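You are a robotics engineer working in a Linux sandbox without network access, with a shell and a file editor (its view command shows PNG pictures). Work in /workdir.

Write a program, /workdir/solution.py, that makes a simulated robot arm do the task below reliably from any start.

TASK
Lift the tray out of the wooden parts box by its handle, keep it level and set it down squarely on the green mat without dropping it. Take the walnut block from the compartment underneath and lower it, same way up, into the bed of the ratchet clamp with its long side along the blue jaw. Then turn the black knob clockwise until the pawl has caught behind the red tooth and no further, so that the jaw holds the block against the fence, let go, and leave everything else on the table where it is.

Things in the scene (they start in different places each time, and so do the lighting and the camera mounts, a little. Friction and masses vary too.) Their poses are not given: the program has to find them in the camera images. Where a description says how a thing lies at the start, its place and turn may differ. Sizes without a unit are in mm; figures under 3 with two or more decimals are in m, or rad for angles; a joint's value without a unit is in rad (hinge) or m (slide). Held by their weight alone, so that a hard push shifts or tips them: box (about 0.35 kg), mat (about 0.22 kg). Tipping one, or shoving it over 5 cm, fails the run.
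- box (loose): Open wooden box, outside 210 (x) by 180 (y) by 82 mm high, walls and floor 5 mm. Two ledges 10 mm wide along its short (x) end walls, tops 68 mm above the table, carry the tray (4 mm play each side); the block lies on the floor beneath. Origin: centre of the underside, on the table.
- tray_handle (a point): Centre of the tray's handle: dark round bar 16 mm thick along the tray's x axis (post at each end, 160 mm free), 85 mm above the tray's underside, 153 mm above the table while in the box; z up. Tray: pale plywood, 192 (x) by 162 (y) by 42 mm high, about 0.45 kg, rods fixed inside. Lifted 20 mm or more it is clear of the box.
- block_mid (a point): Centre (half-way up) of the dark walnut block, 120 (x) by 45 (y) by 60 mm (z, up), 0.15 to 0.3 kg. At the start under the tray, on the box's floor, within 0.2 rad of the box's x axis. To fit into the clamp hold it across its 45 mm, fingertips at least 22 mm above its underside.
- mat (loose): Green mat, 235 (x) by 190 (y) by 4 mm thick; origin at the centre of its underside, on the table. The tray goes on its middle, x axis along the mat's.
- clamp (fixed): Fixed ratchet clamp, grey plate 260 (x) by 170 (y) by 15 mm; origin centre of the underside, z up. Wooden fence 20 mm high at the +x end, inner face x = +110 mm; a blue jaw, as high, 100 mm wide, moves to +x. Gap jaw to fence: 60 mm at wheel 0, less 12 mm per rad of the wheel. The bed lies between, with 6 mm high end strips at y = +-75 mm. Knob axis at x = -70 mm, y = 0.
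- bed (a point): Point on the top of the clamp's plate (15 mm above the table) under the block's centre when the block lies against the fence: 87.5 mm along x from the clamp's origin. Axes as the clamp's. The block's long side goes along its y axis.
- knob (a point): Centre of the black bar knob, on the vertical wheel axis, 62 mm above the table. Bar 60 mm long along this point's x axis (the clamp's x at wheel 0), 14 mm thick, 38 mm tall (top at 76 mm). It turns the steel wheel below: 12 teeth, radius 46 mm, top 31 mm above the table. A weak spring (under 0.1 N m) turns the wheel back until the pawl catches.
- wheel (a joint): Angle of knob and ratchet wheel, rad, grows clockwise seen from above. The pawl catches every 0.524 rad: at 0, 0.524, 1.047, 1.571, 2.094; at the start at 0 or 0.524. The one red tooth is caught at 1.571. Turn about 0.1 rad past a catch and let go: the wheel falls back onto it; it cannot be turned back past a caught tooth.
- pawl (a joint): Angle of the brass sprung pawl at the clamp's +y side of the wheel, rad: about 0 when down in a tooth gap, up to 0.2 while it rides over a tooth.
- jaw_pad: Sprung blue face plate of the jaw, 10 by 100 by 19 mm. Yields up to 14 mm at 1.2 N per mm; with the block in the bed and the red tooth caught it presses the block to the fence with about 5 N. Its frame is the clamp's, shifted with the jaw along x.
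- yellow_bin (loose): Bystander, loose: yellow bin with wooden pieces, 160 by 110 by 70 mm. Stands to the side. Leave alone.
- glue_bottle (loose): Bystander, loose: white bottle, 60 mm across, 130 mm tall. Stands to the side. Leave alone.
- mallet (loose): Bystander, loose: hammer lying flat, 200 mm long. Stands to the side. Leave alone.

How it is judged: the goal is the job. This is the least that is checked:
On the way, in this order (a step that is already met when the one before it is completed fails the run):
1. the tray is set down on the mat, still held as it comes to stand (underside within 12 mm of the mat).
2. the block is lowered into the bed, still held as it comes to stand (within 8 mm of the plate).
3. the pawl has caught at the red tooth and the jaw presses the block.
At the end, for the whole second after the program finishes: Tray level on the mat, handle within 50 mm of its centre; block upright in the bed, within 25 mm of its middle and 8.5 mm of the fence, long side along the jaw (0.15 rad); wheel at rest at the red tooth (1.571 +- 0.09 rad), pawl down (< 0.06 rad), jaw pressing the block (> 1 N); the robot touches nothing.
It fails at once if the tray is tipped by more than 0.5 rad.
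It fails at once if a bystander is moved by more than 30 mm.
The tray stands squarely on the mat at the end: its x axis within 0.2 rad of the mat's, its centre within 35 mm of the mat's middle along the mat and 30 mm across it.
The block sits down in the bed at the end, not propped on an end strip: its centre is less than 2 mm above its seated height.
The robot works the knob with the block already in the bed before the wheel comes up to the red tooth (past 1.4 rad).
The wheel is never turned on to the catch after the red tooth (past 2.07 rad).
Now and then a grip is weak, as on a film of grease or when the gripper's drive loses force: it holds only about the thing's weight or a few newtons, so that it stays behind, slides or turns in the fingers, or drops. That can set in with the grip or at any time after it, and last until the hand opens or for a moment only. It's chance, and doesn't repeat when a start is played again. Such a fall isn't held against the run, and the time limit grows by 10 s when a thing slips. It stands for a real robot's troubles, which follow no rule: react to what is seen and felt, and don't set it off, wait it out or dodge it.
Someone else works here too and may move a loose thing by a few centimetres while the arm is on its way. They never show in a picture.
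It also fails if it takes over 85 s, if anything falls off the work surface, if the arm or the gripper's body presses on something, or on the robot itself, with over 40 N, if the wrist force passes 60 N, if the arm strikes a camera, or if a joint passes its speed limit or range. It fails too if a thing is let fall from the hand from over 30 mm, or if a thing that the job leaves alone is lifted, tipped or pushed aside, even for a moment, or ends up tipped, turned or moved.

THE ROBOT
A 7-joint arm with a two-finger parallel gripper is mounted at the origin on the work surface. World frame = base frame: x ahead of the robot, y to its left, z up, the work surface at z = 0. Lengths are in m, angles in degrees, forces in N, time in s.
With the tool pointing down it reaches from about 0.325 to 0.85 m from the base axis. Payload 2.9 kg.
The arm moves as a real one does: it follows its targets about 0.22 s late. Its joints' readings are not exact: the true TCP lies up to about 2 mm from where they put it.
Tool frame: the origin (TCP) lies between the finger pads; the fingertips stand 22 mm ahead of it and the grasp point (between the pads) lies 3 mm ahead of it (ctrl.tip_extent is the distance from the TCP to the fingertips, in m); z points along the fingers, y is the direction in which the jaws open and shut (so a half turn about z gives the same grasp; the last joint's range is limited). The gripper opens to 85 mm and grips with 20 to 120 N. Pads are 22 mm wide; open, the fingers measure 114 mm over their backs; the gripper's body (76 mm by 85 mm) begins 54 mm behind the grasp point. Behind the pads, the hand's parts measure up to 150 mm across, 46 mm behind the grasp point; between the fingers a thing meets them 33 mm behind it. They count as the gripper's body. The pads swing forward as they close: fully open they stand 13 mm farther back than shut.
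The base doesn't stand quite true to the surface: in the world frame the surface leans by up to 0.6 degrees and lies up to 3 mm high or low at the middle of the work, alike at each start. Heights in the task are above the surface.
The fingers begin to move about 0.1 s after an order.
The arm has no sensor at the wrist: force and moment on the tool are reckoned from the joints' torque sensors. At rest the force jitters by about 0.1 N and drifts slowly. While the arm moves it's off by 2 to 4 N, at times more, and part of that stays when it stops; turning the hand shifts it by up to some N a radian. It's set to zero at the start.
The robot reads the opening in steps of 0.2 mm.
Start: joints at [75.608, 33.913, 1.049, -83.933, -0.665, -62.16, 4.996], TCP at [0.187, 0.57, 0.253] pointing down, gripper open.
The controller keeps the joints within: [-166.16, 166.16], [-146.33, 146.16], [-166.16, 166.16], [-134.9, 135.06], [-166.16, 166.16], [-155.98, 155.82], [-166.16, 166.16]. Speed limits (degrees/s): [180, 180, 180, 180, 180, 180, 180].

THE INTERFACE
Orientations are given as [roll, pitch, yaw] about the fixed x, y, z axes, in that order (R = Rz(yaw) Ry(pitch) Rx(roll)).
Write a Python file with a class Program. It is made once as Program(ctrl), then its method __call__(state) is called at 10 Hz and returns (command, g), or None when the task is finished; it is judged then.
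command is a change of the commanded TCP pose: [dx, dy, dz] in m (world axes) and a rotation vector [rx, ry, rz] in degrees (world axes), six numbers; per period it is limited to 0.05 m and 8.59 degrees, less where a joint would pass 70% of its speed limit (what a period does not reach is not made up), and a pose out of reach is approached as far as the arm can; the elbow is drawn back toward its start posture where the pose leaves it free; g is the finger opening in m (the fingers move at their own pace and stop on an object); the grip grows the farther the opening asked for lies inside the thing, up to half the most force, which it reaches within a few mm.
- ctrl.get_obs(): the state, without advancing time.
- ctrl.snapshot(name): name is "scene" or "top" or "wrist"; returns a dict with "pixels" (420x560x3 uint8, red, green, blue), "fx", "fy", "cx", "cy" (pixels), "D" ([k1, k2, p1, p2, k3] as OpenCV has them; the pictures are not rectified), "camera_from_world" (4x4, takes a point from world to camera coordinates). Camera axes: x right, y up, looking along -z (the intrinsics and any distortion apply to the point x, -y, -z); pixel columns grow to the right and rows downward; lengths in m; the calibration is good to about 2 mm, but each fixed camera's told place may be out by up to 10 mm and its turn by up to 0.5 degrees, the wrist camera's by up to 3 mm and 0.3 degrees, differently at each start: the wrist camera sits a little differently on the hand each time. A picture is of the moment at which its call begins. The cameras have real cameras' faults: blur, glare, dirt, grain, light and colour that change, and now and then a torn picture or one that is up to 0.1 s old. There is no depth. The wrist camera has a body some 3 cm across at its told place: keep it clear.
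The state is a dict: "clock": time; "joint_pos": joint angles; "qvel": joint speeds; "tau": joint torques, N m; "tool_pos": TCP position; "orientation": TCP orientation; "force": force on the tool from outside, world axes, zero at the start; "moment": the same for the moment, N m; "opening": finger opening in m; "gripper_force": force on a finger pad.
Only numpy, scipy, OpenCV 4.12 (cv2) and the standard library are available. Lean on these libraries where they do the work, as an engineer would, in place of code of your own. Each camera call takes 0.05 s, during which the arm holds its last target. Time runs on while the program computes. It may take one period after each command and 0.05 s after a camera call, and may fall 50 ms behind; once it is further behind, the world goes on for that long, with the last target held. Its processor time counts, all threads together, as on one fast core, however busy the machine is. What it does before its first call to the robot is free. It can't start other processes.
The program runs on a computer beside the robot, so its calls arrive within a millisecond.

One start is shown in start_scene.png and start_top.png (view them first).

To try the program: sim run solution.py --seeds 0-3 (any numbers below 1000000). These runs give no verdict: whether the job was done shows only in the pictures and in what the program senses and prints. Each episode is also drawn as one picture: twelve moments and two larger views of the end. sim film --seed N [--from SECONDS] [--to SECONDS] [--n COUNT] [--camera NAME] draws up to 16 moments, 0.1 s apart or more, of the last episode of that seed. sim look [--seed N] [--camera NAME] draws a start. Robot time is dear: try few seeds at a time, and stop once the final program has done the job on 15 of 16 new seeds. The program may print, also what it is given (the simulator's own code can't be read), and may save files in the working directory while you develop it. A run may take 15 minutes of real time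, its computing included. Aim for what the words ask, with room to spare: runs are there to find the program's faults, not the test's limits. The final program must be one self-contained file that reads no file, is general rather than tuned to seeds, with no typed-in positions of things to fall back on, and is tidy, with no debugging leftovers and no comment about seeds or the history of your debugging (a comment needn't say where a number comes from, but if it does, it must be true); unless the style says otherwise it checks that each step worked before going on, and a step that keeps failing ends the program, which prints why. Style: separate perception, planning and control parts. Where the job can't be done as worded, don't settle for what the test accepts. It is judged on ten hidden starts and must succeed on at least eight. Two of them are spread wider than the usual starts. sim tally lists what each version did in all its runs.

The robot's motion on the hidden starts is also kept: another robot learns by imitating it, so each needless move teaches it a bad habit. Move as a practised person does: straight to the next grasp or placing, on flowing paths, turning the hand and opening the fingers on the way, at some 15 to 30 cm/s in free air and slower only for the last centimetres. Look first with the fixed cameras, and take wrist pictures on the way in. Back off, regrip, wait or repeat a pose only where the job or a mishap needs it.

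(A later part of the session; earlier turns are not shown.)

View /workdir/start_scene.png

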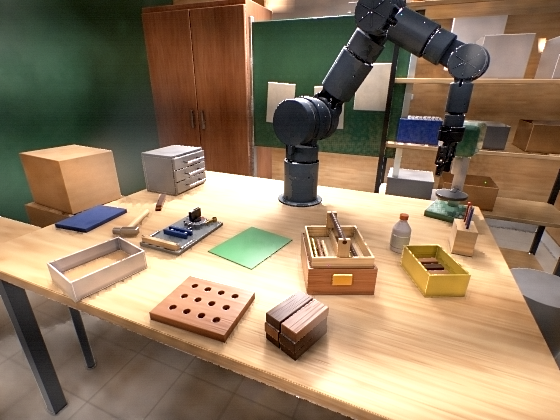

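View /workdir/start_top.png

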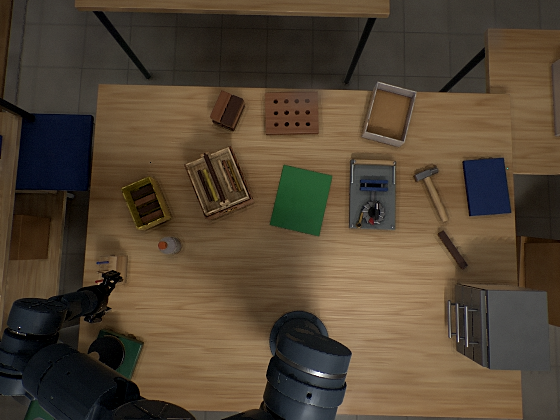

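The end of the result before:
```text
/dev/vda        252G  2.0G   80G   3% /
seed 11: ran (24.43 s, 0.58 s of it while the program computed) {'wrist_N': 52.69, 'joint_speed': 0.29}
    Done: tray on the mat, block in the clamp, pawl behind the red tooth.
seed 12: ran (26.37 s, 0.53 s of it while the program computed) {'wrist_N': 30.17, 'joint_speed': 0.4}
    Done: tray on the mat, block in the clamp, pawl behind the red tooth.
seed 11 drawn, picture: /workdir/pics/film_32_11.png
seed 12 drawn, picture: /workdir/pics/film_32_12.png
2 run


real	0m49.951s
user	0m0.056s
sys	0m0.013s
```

View /workdir/pics/film_32_11.png

```bash
cd /workdir; python3 an.py s 11
```

```bash
cd /workdir; python3 an.py f 11; python3 an.py p 11 7 25 12
```

View /workdir/a.png

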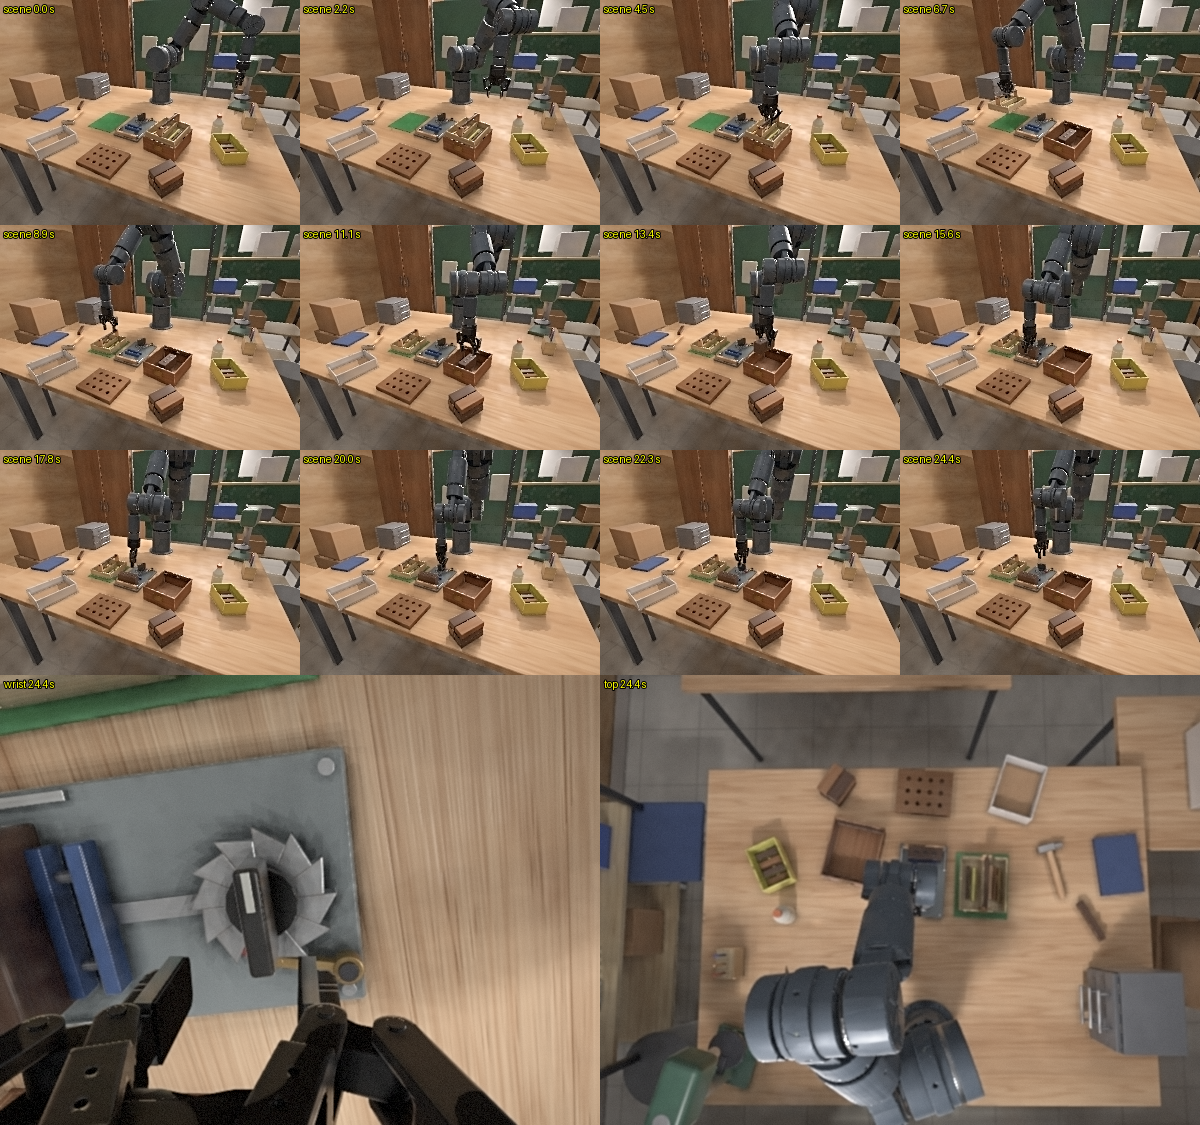

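```text
0.00 e_tray/pick/travel [199.6 560.1 255.0 1206] [186.2 570.4 252.9 1254] [0 0 0] o85.5 g0 c609 -
0.68 e_tray/pick/travel [213.7 549.3 255.0 1156] [186.2 570.5 253.0 1254] [ 0 -2  0] o85.5 g0 c2 -
0.78 e_tray/pick/travel [233.4 534.2 255.0 1086] [187.9 569.8 254.0 1246] [-2  0  0] o73.3 g0 c2 -
0.88 e_tray/pick/travel [255.7 517.1 255.0 1007] [200.3 563.7 257.8 1207] [-1 -1  0] o59.0 g0 c2 -
0.97 e_tray/pick/travel [277.9 500.1 255.0 927] [216.8 549.9 257.8 1150] [-1  1  1] o55.0 g0 c2 -
1.07 e_tray/pick/travel [300.1 483.1 255.0 848] [236.2 534.4 256.8 1082] [-1  2  2] o55.0 g0 c2 -
1.18 e_tray/pick/travel [322.4 466.0 255.0 769] [257.6 517.8 256.3 1007] [-1  0  2] o55.0 g0 c2 -
1.27 e_tray/pick/travel [344.6 449.0 255.0 690] [279.5 501.1 256.2 930] [-1  0  0] o55.0 g0 c2 -
1.38 e_tray/pick/travel [366.8 432.0 255.0 611] [301.4 484.3 256.4 852] [-2  1  2] o55.0 g0 c2 -
1.48 e_tray/pick/travel [389.0 415.0 255.0 532] [323.5 467.5 257.8 773] [-2  0  2] o55.0 g0 c2 -
1.57 e_tray/pick/travel [411.3 397.9 255.0 452] [344.9 449.3 259.0 694] [-2 -2  1] o55.0 g0 c2 -
1.68 e_tray/pick/travel [433.5 380.9 255.0 373] [365.9 430.6 259.8 614] [-2  1  1] o55.0 g0 c2 -
1.77 e_tray/pick/travel [455.7 363.9 255.0 294] [388.7 414.5 259.9 535] [-3  0  1] o55.0 g0 c2 -
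1.88 e_tray/pick/travel [477.9 346.8 255.0 215] [412.3 399.1 259.8 456] [-2  1  1] o55.0 g0 c2 -
1.98 e_tray/pick/travel [500.2 329.8 255.0 136] [434.4 382.1 259.7 376] [-1  1  0] o55.0 g0 c2 -
2.08 e_tray/pick/travel [533.5 304.3 255.0 17] [456.5 364.9 259.6 297] [-2  1  2] o55.0 g0 c65 -
2.23 e_tray/pick/travel [568.5 281.1 244.3 -79] [487.8 340.1 259.3 186] [-2 -2  1] o55.0 g0 c75 -
2.38 e_tray/pick/travel [594.4 263.9 226.5 -150] [518.5 317.0 259.5 77] [-1 -1  2] o55.0 g0 c61 -
2.52 e_tray/pick/travel [611.0 253.0 209.2 -196] [552.8 292.2 254.3 -27] [-3  1  0] o55.0 g0 c57 -
2.67 e_tray/pick/travel [617.3 248.8 197.7 -213] [582.8 268.0 241.3 -116] [-1  0  1] o55.0 g0 c60 -
2.83 e_tray/pick/travel [616.8 247.9 196.0 -220] [600.8 253.3 223.8 -175] [-1 -1  0] o55.0 g0 c60 -
2.98 e_tray/pick/travel [616.3 247.2 181.0 -225] [610.7 250.3 206.5 -204] [-1  1  2] o55.0 g0 c63 -
3.12 e_tray/pick/travel [616.2 247.2 166.0 -225] [615.3 248.9 198.6 -216] [-2  1  1] o55.0 g0 c67 -
3.27 e_tray/pick/travel [616.1 247.2 151.5 -225] [622.0 250.8 193.3 -221] [-1  1  1] o55.0 g0 c70 -
3.42 e_tray/pick/travel [616.1 247.2 149.5 -225] [619.1 248.7 176.0 -225] [-2  1  2] o55.0 g0 c72 -
3.58 ve_tray/pick/close [616.0 247.3 149.5 -225] [617.8 247.5 159.7 -225] [-1  0  0] o55.0 g0 c74 -
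3.73 ve_tray/pick/close [616.0 247.3 149.5 -225] [617.2 246.9 152.0 -226] [-2  2  1] o55.0 g0 c1 -
3.83 ve_tray/pick/close [616.0 247.3 149.5 -225] [617.6 246.9 150.8 -226] [1 1 1] o55.0 g0 c1 -
3.92 ve_tray/pick/close [616.0 247.3 149.5 -225] [617.0 246.7 148.7 -226] [-2  2  1] o41.8 g0 c1 -
4.03 ve_tray/pick/close [616.0 247.3 149.5 -225] [616.5 246.4 147.1 -226] [-1  2  2] o26.7 g0 c2 -
4.12 ve_tray/pick/close [616.0 247.3 149.5 -225] [616.6 246.9 146.2 -225] [-3  3 12] o14.4 g58 c2 -
4.22 move_tray/rise [616.0 247.3 166.3 -225] [616.6 246.9 146.2 -225] [-3  3 10] o14.4 g58 c41 [-1.1 -0.3 -80.8 -3 19 -0]
4.42 move_tray/rise [616.0 247.3 188.6 -225] [616.6 246.9 146.2 -225] [-1  2  5] o14.4 g58 c34 [-1.1 -0.3 -80.8 -3 19 -0]
4.58 move_tray/travel [612.3 231.9 199.5 -219] [617.5 246.9 153.0 -226] [ 0  1 -6] o14.4 g59 c22 [-1.1 -0.3 -80.7 -4 20 -1]
4.72 move_tray/travel [605.1 201.3 199.5 -207] [613.5 244.6 173.3 -226] [-1  1 -6] o14.4 g59 c41 [-1.1 -0.3 -80.7 -4 20 -1]
4.88 move_tray/travel [595.4 160.4 199.5 -191] [617.2 238.8 194.1 -222] [-1  2 -4] o14.4 g59 c17 [-1.1 -0.6 -80.7 -9 20 -1]
5.03 move_tray/travel [585.6 119.6 199.5 -174] [610.0 216.4 200.8 -209] [ 0  2 -4] o14.4 g59 c37 [-1.1 -0.6 -80.7 -9 20 -1]
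5.17 move_tray/travel [575.9 78.7 199.5 -158] [600.6 182.2 200.1 -191] [ 0  1 -3] o14.4 g59 c18 [-1.1 -0.6 -80.6 -9 20 -1]
5.33 move_tray/travel [566.2 37.8 199.5 -142] [592.5 141.2 201.8 -177] [-2  0 -5] o14.4 g59 c43 [-1.1 -0.6 -80.6 -9 20 -1]
5.47 move_tray/travel [556.6 -3.0 199.5 -127] [583.1 101.0 202.2 -161] [-1  1 -3] o14.4 g59 c17 [-1.4 -0.6 -80.4 -5 19 1]
5.62 move_tray/travel [546.9 -43.9 199.5 -111] [573.5 60.2 202.4 -145] [-1  0 -4] o14.4 g59 c44 [-1.4 -0.6 -80.4 -5 19 1]
5.78 move_tray/travel [537.8 -84.9 199.5 -95] [563.9 19.4 202.5 -129] [-2  1 -3] o14.4 g59 c32 [-1.4 -0.5 -80.4 -5 16 1]
5.92 move_tray/travel [527.8 -125.7 199.5 -80] [554.3 -21.5 202.7 -113] [-1  0 -4] o14.4 g59 c39 [-1.4 -0.5 -80.4 -5 16 1]
6.08 move_tray/travel [518.2 -161.7 199.5 -63] [544.8 -62.8 202.9 -99] [-4  0 -4] o14.4 g59 c29 [-1.2 -0.6 -81.0 -5 6 1]
6.22 move_tray/travel [511.4 -186.6 199.5 -51] [534.6 -104.4 203.0 -88] [ 0 -1 -4] o14.4 g59 c33 [-1.2 -0.7 -81.1 -8 6 1]
6.38 move_tray/travel [507.3 -200.4 183.7 -44] [523.7 -143.5 203.3 -78] [-1 -1 -4] o14.4 g59 c33 [-1.2 -0.7 -81.1 -8 6 -0]
6.53 move_tray/travel [506.7 -202.4 156.7 -43] [515.1 -172.8 202.9 -67] [-2  0 -4] o14.4 g59 c41 [-1.2 -0.7 -81.1 -8 6 -0]
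6.67 move_tray/travel [506.7 -202.4 132.9 -44] [512.2 -193.6 200.2 -57] [-3 -1 -3] o14.4 g59 c28 [-1.2 -0.7 -81.1 -8 6 0]
6.83 move_tray/travel [506.7 -202.7 117.9 -43] [510.8 -200.9 176.3 -47] [ 0  2 -5] o14.4 g59 c28 [-1.1 -0.4 -81.2 -5 4 -0]
6.97 move_tray/travel [506.3 -202.8 102.9 -43] [507.6 -202.7 148.1 -42] [-2  1 -5] o14.4 g59 c31 [-0.8 -0.3 -81.3 -4 -1 -0]
7.12 move_tray/travel [506.3 -202.8 90.4 -43] [508.2 -204.0 129.0 -40] [-2  0 -4] o14.4 g59 c40 [-0.8 -0.3 -81.3 -4 -1 -0]
7.28 ve_tray/touch_down [504.4 -202.3 87.1 -43] [508.3 -203.4 112.7 -42] [-1  1 -4] o14.4 g59 c31 [-0.7 -0.3 -81.3 -4 -2 -0]
7.42 ve_tray/touch_down [504.7 -202.4 84.9 -43] [507.8 -203.3 98.4 -43] [-2 -1 -3] o14.4 g59 c1 [-0.7 -0.3 -81.3 -4 -2 -0]
7.53 ve_tray/touch_down [505.6 -202.6 82.7 -43] [506.7 -202.9 92.1 -44] [-1  0 -5] o14.4 g59 c2 [-0.7 -0.3 -81.3 -4 -2 -0]
7.62 ve_tray/touch_down [505.9 -202.6 80.5 -43] [506.2 -202.9 88.7 -44] [-1  0 -3] o14.4 g59 c2 [-0.7 -0.3 -81.3 -4 -2 -0]
7.72 ve_tray/touch_down [505.4 -202.5 78.3 -43] [506.9 -203.1 86.5 -44] [-1  1 -4] o14.4 g59 c2 [-0.7 -0.3 -81.3 -4 -2 -0]
7.83 ve_tray/touch_down [505.1 -202.5 76.1 -43] [507.4 -203.1 84.1 -44] [ 0  0 -5] o14.4 g59 c2 [-0.7 -0.3 -81.3 -4 -2 -0]
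7.92 ve_tray/touch_down [504.8 -202.4 73.9 -43] [507.8 -203.2 81.7 -44] [ 0  1 -1] o14.4 g59 c2 [-0.7 -0.3 -81.3 -4 -2 -0]
8.03 ve_tray/touch_down [504.8 -202.4 81.2 -43] [507.8 -203.2 81.2 -44] [-7  8 37] o14.4 g62 c1 [-0.7 -0.3 -81.3 -4 -2 -0]
8.12 move_tray/open [504.8 -202.4 81.2 -43] [507.9 -203.3 81.1 -44] [-9 12 54] o14.4 g64 c1 -
8.22 move_tray/open [504.8 -202.4 81.2 -43] [507.9 -203.3 81.1 -44] [-8 11 53] o14.4 g64 c1 -
8.32 move_tray/rise [504.8 -202.4 97.0 -43] [505.3 -202.5 77.5 -44] [-2  0 -1] o27.7 g0 c22 -
8.47 move_tray/rise [504.8 -202.4 124.0 -43] [505.1 -202.4 77.8 -44] [-2  2 -1] o50.1 g0 c23 -
8.62 _block/pick/travel [506.4 -195.6 142.0 -46] [503.8 -201.4 84.6 -46] [-1  1 -2] o55.0 g0 c2 -
8.72 _block/pick/travel [509.8 -182.0 159.1 -52] [500.5 -199.6 98.2 -49] [-3  1 -2] o55.0 g0 c2 -
8.82 _block/pick/travel [514.8 -161.7 171.3 -60] [502.6 -199.3 118.2 -54] [-1 -1 -1] o65.7 g0 c1 -
8.93 _block/pick/travel [521.6 -134.5 178.5 -71] [505.7 -192.3 136.9 -58] [-2 -1  1] o66.0 g0 c2 -
9.03 _block/pick/travel [528.3 -107.3 180.0 -82] [509.2 -179.7 153.0 -65] [-2 -1  1] o66.0 g0 c1 -
9.12 _block/pick/travel [535.0 -80.1 180.0 -93] [514.5 -160.2 165.3 -73] [-1 -1  2] o66.0 g0 c2 -
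9.22 _block/pick/travel [541.7 -52.9 180.0 -104] [520.9 -136.1 172.8 -80] [-2  1  2] o66.0 g0 c1 -
9.32 _block/pick/travel [548.5 -25.8 180.0 -115] [527.2 -110.2 176.0 -89] [-2  0  2] o66.0 g0 c1 -
9.43 _block/pick/travel [555.2 1.4 180.0 -126] [533.6 -83.6 177.6 -99] [-3  2 -1] o66.0 g0 c2 -
9.53 _block/pick/travel [561.9 28.6 180.0 -136] [541.1 -56.9 180.6 -111] [-1  1  0] o66.0 g0 c2 -
9.62 _block/pick/travel [568.6 55.8 180.0 -147] [548.6 -30.5 184.0 -123] [-2  1  0] o66.0 g0 c1 -
9.72 _block/pick/travel [575.3 83.0 180.0 -158] [555.3 -4.9 185.1 -137] [-2  0  3] o66.0 g0 c2 -
9.82 _block/pick/travel [582.1 110.1 180.0 -169] [561.8 19.8 185.4 -150] [-1  1  0] o66.0 g0 c2 -
9.93 _block/pick/travel [588.8 137.3 180.0 -180] [568.6 46.9 185.2 -161] [0 0 1] o66.0 g0 c1 -
10.03 _block/pick/travel [598.9 178.1 175.7 -197] [575.5 74.1 185.1 -171] [-3  2  0] o66.0 g0 c36 -
10.18 _block/pick/travel [603.0 209.8 155.6 -234] [585.0 112.8 184.7 -184] [-1  1  1] o66.0 g0 c27 -
10.32 _block/pick/travel [605.4 230.5 134.5 -260] [595.1 149.8 182.7 -201] [-1  2  0] o66.0 g0 c25 -
10.47 _block/pick/travel [606.3 240.0 119.1 -268] [601.6 184.8 170.2 -227] [-1  3  1] o66.0 g0 c25 -
10.62 _block/pick/travel [606.3 241.2 112.2 -274] [600.6 209.4 150.5 -254] [-3  1  1] o66.0 g0 c24 -
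10.78 _block/pick/travel [606.4 241.2 112.2 -269] [604.0 225.6 132.5 -269] [-2  1  0] o66.0 g0 c27 -
10.93 _block/pick/travel [606.4 241.2 97.2 -269] [605.9 235.1 119.2 -274] [-2  1  2] o66.0 g0 c22 -
11.07 _block/pick/travel [606.5 241.6 82.2 -265] [606.9 238.4 114.3 -273] [-1  0  3] o66.0 g0 c29 -
11.22 _block/pick/travel [606.5 241.6 67.2 -265] [610.0 241.0 106.9 -271] [-1  0  2] o66.0 g0 c26 -
11.38 _block/pick/travel [606.5 241.6 52.2 -265] [611.8 243.8 92.7 -266] [-1  2  1] o66.0 g0 c26 -
11.53 _block/pick/travel [606.4 241.8 46.7 -266] [608.6 243.6 75.8 -264] [-2  1  1] o66.0 g0 c24 -
11.68 _block/pick/travel [606.2 242.2 45.2 -266] [607.4 244.2 60.7 -262] [-2  2  2] o66.0 g0 c23 -
11.82 e_block/pick/close [606.2 242.2 45.2 -266] [606.4 244.4 50.7 -261] [0 1 2] o66.0 g0 c38 -
11.97 e_block/pick/close [606.2 242.2 45.2 -266] [607.5 242.6 47.5 -265] [0 1 2] o66.0 g0 c2 -
12.07 e_block/pick/close [606.2 242.2 45.2 -266] [607.8 242.3 46.8 -266] [-1  3  2] o53.0 g0 c4 -
12.18 e_block/pick/close [606.2 242.2 45.2 -266] [608.5 242.4 47.2 -266] [-2  1  1] o44.4 g62 c2 -
12.28 move_block/rise [606.2 242.2 62.0 -266] [608.4 242.3 46.8 -266] [-1  2  9] o44.4 g63 c36 [-3.4 -0.0 -13.4 -1 102 1]
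12.47 move_block/rise [606.2 242.2 89.0 -266] [608.4 242.3 46.8 -266] [-2  2 16] o44.4 g63 c18 [-3.3 -0.2 -13.4 -8 101 1]
12.62 move_block/rise [606.2 242.2 116.0 -266] [607.8 242.2 47.2 -266] [-2  1 -2] o44.4 g62 c18 [-3.3 -0.2 -13.4 -8 101 1]
12.78 move_block/rise [606.2 242.2 143.0 -266] [604.6 240.7 68.3 -267] [-1  1  0] o44.4 g62 c22 [-3.3 -0.2 -13.4 -7 101 1]
12.93 move_block/travel [606.3 233.1 160.0 -318] [604.4 239.9 99.6 -267] [ 0  2 -2] o44.4 g62 c23 [-3.3 -0.2 -13.2 -5 102 1]
13.07 move_block/travel [606.6 214.9 164.5 -423] [606.7 241.1 128.5 -269] [-1  3 -1] o44.4 g62 c22 [-3.3 0.2 -13.2 -5 102 1]
13.22 move_block/travel [606.9 190.4 164.5 -562] [607.3 238.8 149.4 -294] [-2  1 -2] o44.4 g62 c18 [-3.3 0.7 -13.3 22 102 -7]
13.38 move_block/travel [607.0 166.0 164.5 -702] [610.4 225.6 161.6 -370] [-2  1 -2] o44.4 g62 c20 [-3.7 1.3 -14.0 23 99 -7]
13.53 move_block/travel [607.2 141.5 164.5 -842] [610.8 205.2 167.1 -485] [-1  2  0] o44.4 g62 c18 [-3.7 1.4 -14.1 26 97 -7]
13.68 move_block/travel [606.9 117.0 164.5 -981] [609.1 181.1 167.2 -618] [-1  2 -1] o44.4 g62 c33 [-3.7 1.3 -14.0 28 99 -4]
13.82 move_block/travel [606.7 92.6 164.5 -1121] [609.6 157.2 168.2 -756] [-3  3 -2] o44.4 g62 c34 [-3.4 1.0 -13.4 29 102 -4]
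13.97 move_block/travel [606.5 68.5 164.5 -1260] [610.2 133.2 170.4 -895] [ 0  1 -2] o44.4 g62 c29 [-3.3 0.9 -13.3 29 103 -1]
14.12 move_block/travel [606.3 44.4 164.5 -1400] [611.2 109.4 174.1 -1034] [-2  3 -2] o44.4 g62 c34 [-3.3 0.9 -13.3 29 103 -1]
14.28 move_block/travel [606.1 24.3 148.7 -1517] [611.1 85.2 174.8 -1174] [-3  5 -1] o44.4 g62 c28 [-3.3 0.9 -13.3 30 103 -1]
14.43 move_block/travel [605.9 10.8 121.7 -1597] [609.7 60.7 172.6 -1313] [-1  2 -2] o44.4 g62 c34 [-3.5 1.1 -13.8 30 102 -1]
14.57 move_block/travel [605.8 4.0 98.8 -1637] [606.5 38.6 163.3 -1439] [-1  3  0] o44.4 g62 c30 [-3.5 1.1 -13.8 32 102 -4]
14.72 move_block/travel [606.2 4.2 86.7 -1638] [609.4 22.9 143.8 -1536] [-1  3  0] o44.4 g62 c36 [-3.3 0.9 -13.1 32 103 -4]
14.88 move_block/travel [606.8 4.5 86.3 -1638] [612.5 12.5 121.3 -1598] [0 4 0] o44.4 g62 c32 [-3.3 0.9 -13.1 32 103 -4]
15.03 move_block/travel [607.0 4.6 82.3 -1639] [608.7 3.4 100.1 -1630] [ 1  3 -3] o44.4 g62 c28 [-3.3 0.9 -13.1 33 103 -4]
15.18 e_block/touch_down [606.7 4.7 79.0 -1639] [607.8 4.4 90.3 -1641] [ 1  4 -1] o44.4 g62 c30 [-3.4 1.0 -13.2 33 104 -5]
15.32 e_block/touch_down [605.9 4.3 76.8 -1639] [609.0 4.9 86.7 -1641] [0 2 0] o44.4 g62 c3 [-3.4 1.0 -13.2 33 104 -5]
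15.43 e_block/touch_down [606.0 4.5 74.6 -1639] [608.7 4.6 83.8 -1641] [0 3 0] o44.4 g62 c2 [-3.4 1.0 -13.2 33 104 -5]
15.53 e_block/touch_down [606.6 4.7 72.4 -1639] [607.9 4.4 80.4 -1641] [0 3 0] o44.4 g62 c2 [-3.4 1.0 -13.2 33 104 -5]
15.62 e_block/touch_down [607.0 4.8 70.2 -1639] [607.4 4.2 77.7 -1640] [2 4 0] o44.4 g62 c2 [-3.4 1.0 -13.2 33 104 -5]
15.72 e_block/touch_down [606.8 4.9 68.0 -1639] [607.7 4.2 75.4 -1640] [2 2 1] o44.4 g62 c2 [-3.4 1.0 -13.2 33 104 -5]
15.82 e_block/touch_down [606.5 4.8 65.8 -1639] [608.0 4.3 73.1 -1640] [0 2 0] o44.4 g62 c3 [-3.4 1.0 -13.2 33 104 -5]
15.93 e_block/touch_down [606.5 4.7 63.6 -1639] [608.1 4.4 70.8 -1640] [0 3 0] o44.4 g62 c2 [-3.4 1.0 -13.2 33 104 -5]
16.02 e_block/touch_down [606.6 4.7 61.4 -1639] [608.0 4.3 68.5 -1640] [ 0  3 -1] o44.4 g62 c2 [-3.4 1.0 -13.2 33 104 -5]
16.12 e_block/touch_down [606.6 4.8 59.2 -1639] [607.9 4.3 66.3 -1640] [ 1  3 -1] o44.4 g62 c2 [-3.4 1.0 -13.2 33 104 -5]
16.23 e_block/touch_down [606.6 4.8 57.0 -1639] [607.9 4.3 64.2 -1640] [ 1  3 -1] o44.4 g62 c2 [-3.4 1.0 -13.2 33 104 -5]
16.32 e_block/touch_down [606.6 4.8 54.8 -1639] [607.9 4.3 62.0 -1640] [ 1  4 -1] o44.4 g62 c2 [-3.4 1.0 -13.2 33 104 -5]
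16.43 e_block/touch_down [606.6 4.8 61.1 -1639] [608.2 3.9 61.1 -1638] [-3  5 17] o44.4 g64 c1 [-3.4 1.0 -13.2 33 104 -5]
16.52 move_block/open [606.6 4.8 61.1 -1639] [608.9 3.1 60.0 -1639] [-2  1 15] o44.4 g64 c1 -
16.62 move_block/open [606.6 4.8 61.1 -1639] [608.9 2.6 59.3 -1639] [-2  2 23] o44.4 g64 c1 -
16.73 move_block/rise [606.6 4.8 76.8 -1639] [606.1 3.9 55.7 -1639] [-1  3 -1] o57.6 g0 c20 -
16.88 move_block/rise [606.6 4.8 103.3 -1639] [605.6 3.6 55.5 -1639] [-1  4 -1] o66.0 g0 c17 -
17.02 turn_knob/travel [603.2 5.1 114.2 -1615] [609.2 4.1 67.0 -1639] [1 2 0] o66.0 g0 c2 -
17.12 turn_knob/travel [596.5 5.6 120.1 -1569] [606.3 3.9 81.2 -1639] [-1  1 -2] o66.0 g0 c2 -
17.23 turn_knob/travel [578.9 7.1 120.7 -1447] [608.1 4.4 100.0 -1631] [ 0  4 -1] o66.0 g0 c24 -
17.38 turn_knob/travel [558.7 8.8 120.7 -1308] [604.2 5.4 117.3 -1590] [2 2 2] o66.0 g0 c21 -
17.52 turn_knob/travel [538.6 10.6 120.7 -1168] [584.7 5.6 120.5 -1503] [2 2 1] o66.0 g0 c25 -
17.68 turn_knob/travel [518.4 12.3 120.7 -1029] [567.7 6.9 122.2 -1383] [2 2 1] o66.0 g0 c25 -
17.82 turn_knob/travel [498.4 14.0 120.7 -890] [548.4 8.3 123.2 -1249] [0 2 0] o66.0 g0 c26 -
17.98 turn_knob/travel [479.6 15.6 115.1 -759] [528.6 9.9 123.6 -1112] [2 1 1] o45.4 g0 c24 -
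18.12 turn_knob/travel [466.1 16.6 109.1 -666] [508.8 11.5 123.8 -973] [-1  1  0] o42.0 g0 c23 -
18.27 turn_knob/travel [457.4 17.3 104.8 -611] [490.0 13.0 121.1 -841] [0 3 0] o42.0 g0 c28 -
18.43 turn_knob/travel [455.4 17.5 104.7 -599] [474.2 14.1 116.0 -732] [-1  3  1] o42.0 g0 c24 -
18.57 turn_knob/travel [455.4 17.2 104.0 -598] [462.7 15.0 111.1 -657] [-1  2  2] o42.0 g0 c25 -
18.73 turn_knob/travel [455.6 17.1 89.0 -597] [458.4 15.5 108.7 -618] [0 4 2] o42.0 g0 c24 -
18.88 turn_knob/travel [455.6 16.9 74.0 -594] [459.3 15.8 108.1 -600] [-1  2  2] o42.0 g0 c26 -
19.02 turn_knob/travel [455.6 16.9 62.5 -594] [461.4 17.0 100.5 -598] [-1  2  2] o42.0 g0 c28 -
19.18 turn_knob/close [455.6 16.9 61.9 -594] [457.9 15.9 83.0 -598] [0 1 2] o42.0 g0 c2 -
19.27 turn_knob/close [455.6 16.9 62.4 -594] [456.9 16.2 72.9 -596] [-1  3  1] o42.0 g0 c1 -
19.38 turn_knob/close [455.6 16.9 62.4 -594] [455.6 16.4 65.6 -595] [-1  2  1] o42.0 g0 c3 -
19.48 turn_knob/close [455.6 16.9 62.4 -594] [454.5 16.3 63.0 -594] [-1  3  2] o42.0 g0 c1 -
19.57 turn_knob/close [455.6 16.9 62.4 -594] [453.9 16.2 62.8 -594] [-1  2  2] o28.7 g0 c1 -
19.68 turn_knob/close [455.6 16.9 62.4 -594] [454.4 17.7 62.9 -594] [ 3 15  0] o13.8 g8 c2 -
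19.77 turn_knob/twist [455.6 16.9 62.4 -617] [454.4 17.7 62.9 -593] [-3  6 13] o13.2 g65 c2 -
19.88 turn_knob/twist [455.6 16.9 62.4 -664] [454.4 17.7 62.9 -594] [-3  6 11] o13.2 g65 c2 -
19.98 turn_knob/twist [455.6 16.9 62.4 -734] [454.4 17.7 62.9 -602] [-4  7 12] o13.2 g65 c1 -
20.07 turn_knob/twist [455.6 16.9 62.4 -827] [454.5 17.7 62.9 -626] [-7  9 15] o13.2 g65 c2 -
20.18 turn_knob/twist [455.6 17.0 62.4 -920] [454.6 17.8 62.9 -674] [-10  11  22] o13.2 g66 c1 -
20.27 turn_knob/twist [455.5 17.1 62.4 -1014] [454.7 17.9 62.9 -741] [-12  13  24] o13.2 g67 c1 -
20.38 turn_knob/twist [455.4 17.2 62.4 -1107] [454.9 18.0 62.9 -823] [-10  12  27] o13.2 g67 c1 -
20.48 turn_knob/twist [455.3 17.4 62.4 -1200] [455.1 18.1 62.9 -910] [-11  13  28] o13.2 g67 c1 -
20.57 turn_knob/twist [455.1 17.6 62.4 -1294] [455.2 18.2 63.0 -1001] [-7 14 28] o13.2 g67 c1 -
20.68 turn_knob/twist [454.9 17.9 62.4 -1387] [455.5 18.3 63.0 -1094] [-10  15  28] o13.2 g67 c2 -
20.77 turn_knob/twist [454.6 18.3 62.4 -1480] [455.7 18.4 63.0 -1187] [-7 13 27] o13.2 g66 c1 -
20.88 turn_knob/twist [454.3 18.7 62.4 -1571] [455.9 18.5 63.0 -1280] [-7 10 25] o13.2 g66 c1 -
20.98 turn_knob/twist [454.0 19.2 62.4 -1645] [456.1 18.6 63.1 -1373] [-5 11 25] o13.2 g66 c1 -
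21.07 turn_knob/twist [453.8 19.6 62.4 -1702] [456.3 18.6 63.1 -1464] [-3 11 23] o13.2 g66 c2 -
21.18 turn_knob/twist [453.6 20.0 62.4 -1742] [456.5 18.6 63.1 -1548] [-1  9 22] o13.2 g65 c1 -
21.27 turn_knob/twist [453.5 20.2 62.4 -1766] [456.7 18.7 63.1 -1620] [ 0  5 21] o13.2 g65 c1 -
21.38 turn_knob/twist [453.5 20.2 62.4 -1771] [456.8 18.7 63.2 -1677] [ 1  5 20] o13.2 g65 c2 -
21.48 turn_knob/twist [453.5 20.2 62.4 -1771] [456.9 18.7 63.2 -1718] [ 2  4 17] o13.2 g65 c2 -
21.57 turn_knob/twist [453.5 20.2 62.4 -1771] [457.0 18.7 63.2 -1743] [ 1  3 17] o13.2 g64 c2 -
21.68 turn_knob/open [453.5 20.2 62.4 -1771] [457.0 18.7 63.2 -1758] [ 2  4 16] o13.2 g64 c2 -
21.77 turn_knob/open [453.5 20.2 62.4 -1771] [457.0 18.7 63.2 -1768] [ 3  5 16] o13.2 g64 c1 -
21.88 turn_knob/rise [453.5 20.2 69.4 -1771] [455.8 19.0 62.2 -1774] [-2  3  0] o26.7 g0 c2 -
21.98 turn_knob/rise [453.5 20.2 83.4 -1771] [456.8 20.9 61.6 -1769] [0 3 1] o41.1 g0 c2 -
22.07 turn_knob/rise [453.5 20.2 101.4 -1771] [455.6 20.6 62.0 -1769] [ 2  2 -1] o42.0 g0 c1 -
22.18 turn_knob/rise [453.5 20.2 119.4 -1771] [454.6 21.0 69.5 -1770] [-1  2  0] o42.0 g0 c1 -
22.27 turn_knob/rise [453.5 20.2 132.4 -1771] [453.8 21.5 82.9 -1771] [0 5 0] o42.0 g0 c1 -
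22.38 turn_knob/rise [453.5 20.2 140.3 -1771] [451.6 18.7 100.0 -1776] [ 0  2 -1] o42.0 g0 c1 -
22.48 turn_knob/rise [453.5 20.2 142.7 -1771] [450.0 18.3 115.4 -1777] [1 4 0] o42.0 g0 c2 -
22.57 turn_knob [453.5 20.2 142.7 -1771] [451.9 18.6 128.5 -1776] [1 2 2] o42.0 g0 c1 -
22.68 turn_knob [453.5 20.2 142.7 -1771] [453.7 19.2 136.8 -1775] [1 3 1] o42.0 g0 c15 -
22.82 turn_knob [453.5 20.2 142.7 -1771] [453.7 18.7 141.1 -1774] [2 4 0] o42.0 g0 c17 -
22.98  [453.5 20.2 142.7 -1771] [453.8 17.6 142.5 -1775] [1 1 0] o42.0 g0 c16 -
```

```text
0.05 scene clamp1  [516.5 11.6 0.0 0 0 -79] 0.86 1.00 [0.57, 0.16, 0.14, 0.2]
0.05 scene mat  [497.4 -202.5 0.0 0 0 -48] 0.98 1.00 [0.75, 0.09, 0.71]
0.05 scene tray  [605.7 249.0 68.0 0 0 -240] 0.79 1.00 []
2.08 wrist tray  [616.4 248.1 66.2 0 0 -179] 0.26 0.43 [0.24, 0.24]
2.23 wrist tray  [617.3 248.8 67.6 0 0 -213] 0.54 0.55 [0.26, 0.28]
2.38 wrist tray  [612.3 249.2 65.9 0 0 -216] 0.45 0.66 [0.32, 0.32]
2.52 wrist tray  [622.1 245.9 63.1 0 0 -220] 0.41 0.72 [0.31, 0.3]
2.67 wrist tray  [609.8 248.9 64.7 0 0 -214] 0.31 0.85 [0.33, 0.34]
2.83 wrist tray  [616.3 247.0 64.3 0 0 -228] 0.56 0.78 [0.29, 0.31]
2.98 wrist tray  [616.2 247.2 64.4 0 0 -225] 0.65 0.66 [0.32, 0.32]
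3.12 wrist tray  [616.1 247.2 64.5 0 0 -224] 0.64 0.63 [0.3, 0.33]
3.27 wrist tray  [615.9 247.3 64.5 0 0 -225] 0.60 0.59 [0.3, 0.32]
3.42 wrist tray  [616.0 247.5 64.6 0 0 -227] 0.50 0.56 [0.26, 0.29]
3.58 wrist tray  [616.0 247.6 64.7 0 0 -225] 0.54 0.55 [0.26, 0.27]
4.42 top mat  [507.3 -204.2 -3.5 0 0 -49] 0.97 1.00 [0.75]
4.72 scene mat  [509.3 -203.2 -3.5 0 0 -38] 0.86 1.00 [0.71]
5.03 top mat  [507.5 -204.2 -3.5 0 0 -49] 0.97 1.00 [0.75]
5.33 scene mat  [509.2 -200.8 -3.5 0 0 -52] 0.87 0.83 [0.62]
5.62 top mat  [507.7 -204.1 -3.5 0 0 -50] 0.95 1.00 [0.75]
5.78 wrist mat  [506.3 -220.3 -3.5 0 0 -42] 0.70 0.22 [0.15]
5.92 scene mat  [508.1 -200.9 -3.5 0 0 -52] 0.86 0.56 [0.42]
6.08 wrist mat  [506.0 -203.7 -3.5 0 0 -42] 0.97 0.37 [0.28]
6.22 wrist mat  [505.5 -203.1 -3.5 0 0 -44] 0.98 0.29 [0.22]
6.38 wrist mat  [505.3 -202.8 -3.5 0 0 -45] 0.98 0.25 [0.19]
6.53 scene mat  [509.0 -204.3 -3.5 0 0 -34] 0.84 0.81 [0.6]
6.67 wrist mat  [505.5 -203.1 -3.5 0 0 -44] 0.00 0.00 [0.0]
6.83 wrist mat  [505.5 -203.1 -3.5 0 0 -44] 0.00 0.00 [0.0]
6.97 wrist mat  [505.5 -235.1 -3.5 0 0 -44] 0.00 0.09 [0.06]
7.12 scene mat  [507.6 -206.5 -3.5 0 0 -32] 0.91 0.59 [0.42]
7.28 wrist mat  [505.0 -203.0 -3.5 0 0 -43] 0.95 0.15 [0.11]
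8.32 wrist tray  [507.0 -203.4 -0.3 0 0 -44] 0.61 0.51 [0.26]
8.47 wrist tray  [506.9 -203.4 -0.2 0 0 -44] 0.60 0.54 [0.3]
10.03 wrist block  [603.0 244.5 24.8 0 0 -247] 0.62 0.46 [0.3, 0.28]
10.18 wrist block  [606.8 238.9 35.2 0 0 -268] 0.57 0.80 [0.49]
10.32 wrist block  [606.1 240.0 35.3 0 0 -274] 0.50 0.70 [0.43]
10.47 wrist block  [606.3 242.1 30.8 0 0 -258] 0.67 0.87 [0.53]
10.62 wrist block  [606.4 241.2 31.2 0 0 -275] 0.70 0.90 [0.54]
10.78 wrist block  [606.4 241.2 31.6 0 0 -269] 0.76 0.96 [0.54]
10.93 wrist block  [606.5 241.6 31.0 0 0 -265] 0.76 0.88 [0.62]
11.07 wrist block  [606.5 241.6 31.0 0 0 -262] 0.76 0.86 [0.61]
11.22 wrist block  [606.4 241.8 30.7 0 0 -269] 0.75 0.83 [0.6]
11.38 wrist block  [639.6 233.4 27.8 0 0 -270] 0.38 1.00 [0.53]
11.53 wrist block  [606.0 242.3 29.2 0 0 -266] 0.71 0.69 [0.48]
11.68 wrist block  [606.2 242.2 29.1 0 0 -260] 0.73 0.64 [0.45]
11.82 wrist block  [635.6 235.7 28.0 0 0 -496] 0.24 0.73 [0.38, 0.45]
13.68 wrist clamp1  [523.9 8.6 -3.4 0 0 -85] 0.56 0.55 [0.36]
13.82 wrist clamp1  [524.2 10.1 -3.7 0 0 -75] 0.57 0.64 [0.44]
13.97 wrist clamp1  [524.1 10.4 -4.5 0 0 -75] 0.57 0.69 [0.45]
14.12 wrist clamp1  [524.1 10.8 -4.6 0 0 -69] 0.58 0.74 [0.47]
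14.28 wrist clamp1  [523.9 11.2 -4.6 0 0 -72] 0.63 0.73 [0.46]
14.43 wrist clamp1  [524.1 11.6 -4.2 0 0 -73] 0.65 0.71 [0.46]
14.57 wrist clamp1  [524.3 12.0 -4.1 0 0 -70] 0.68 0.62 [0.41]
14.72 wrist clamp1  [524.9 12.3 -4.1 0 0 -72] 0.68 0.58 [0.39]
14.88 wrist clamp1  [525.1 12.5 -4.0 0 0 -73] 0.64 0.51 [0.34]
15.03 wrist clamp1  [525.3 12.5 -5.1 0 0 -73] 0.63 0.41 [0.29]
15.18 wrist clamp1  [525.8 12.6 -4.3 0 0 -71] 0.65 0.36 [0.25]
16.73 wrist block  [610.1 1.6 42.4 0 0 -1668] 0.45 0.51 [0.29]
16.88 wrist block  [609.9 2.1 41.1 0 0 -1644] 0.53 0.51 [0.3]
17.23 wrist clamp1  [525.5 12.7 -4.5 0 0 -72] 0.54 0.53 [0.29]
17.38 wrist clamp1  [526.9 12.5 -3.3 0 0 -70] 0.50 0.61 [0.32]
17.52 wrist clamp1  [524.8 12.6 -3.8 0 0 -73] 0.57 0.71 [0.41]
17.68 wrist clamp1  [526.3 12.6 -1.1 0 0 -72] 0.62 0.67 [0.46]
17.82 wrist clamp1  [526.0 12.5 -1.6 0 0 -73] 0.58 0.67 [0.44]
17.98 wrist clamp1  [525.7 12.3 -1.7 0 0 -72] 0.52 0.59 [0.36]
18.12 wrist clamp1  [525.2 12.3 -3.2 0 0 -76] 0.53 0.61 [0.34]
18.27 wrist clamp1  [525.2 12.2 -3.3 0 0 -75] 0.54 0.62 [0.37]
18.43 wrist clamp1  [525.0 11.9 -4.0 0 0 -76] 0.53 0.65 [0.37]
18.57 wrist clamp1  [525.4 11.9 -5.3 0 0 -73] 0.53 0.62 [0.34]
18.73 wrist clamp1  [525.5 12.0 -5.6 0 0 -70] 0.55 0.62 [0.34]
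18.88 wrist clamp1  [525.4 12.0 -5.5 0 0 -70] 0.54 0.62 [0.34]
19.02 wrist clamp1  [525.6 12.0 -5.6 0 0 -69] 0.56 0.59 [0.33]
```

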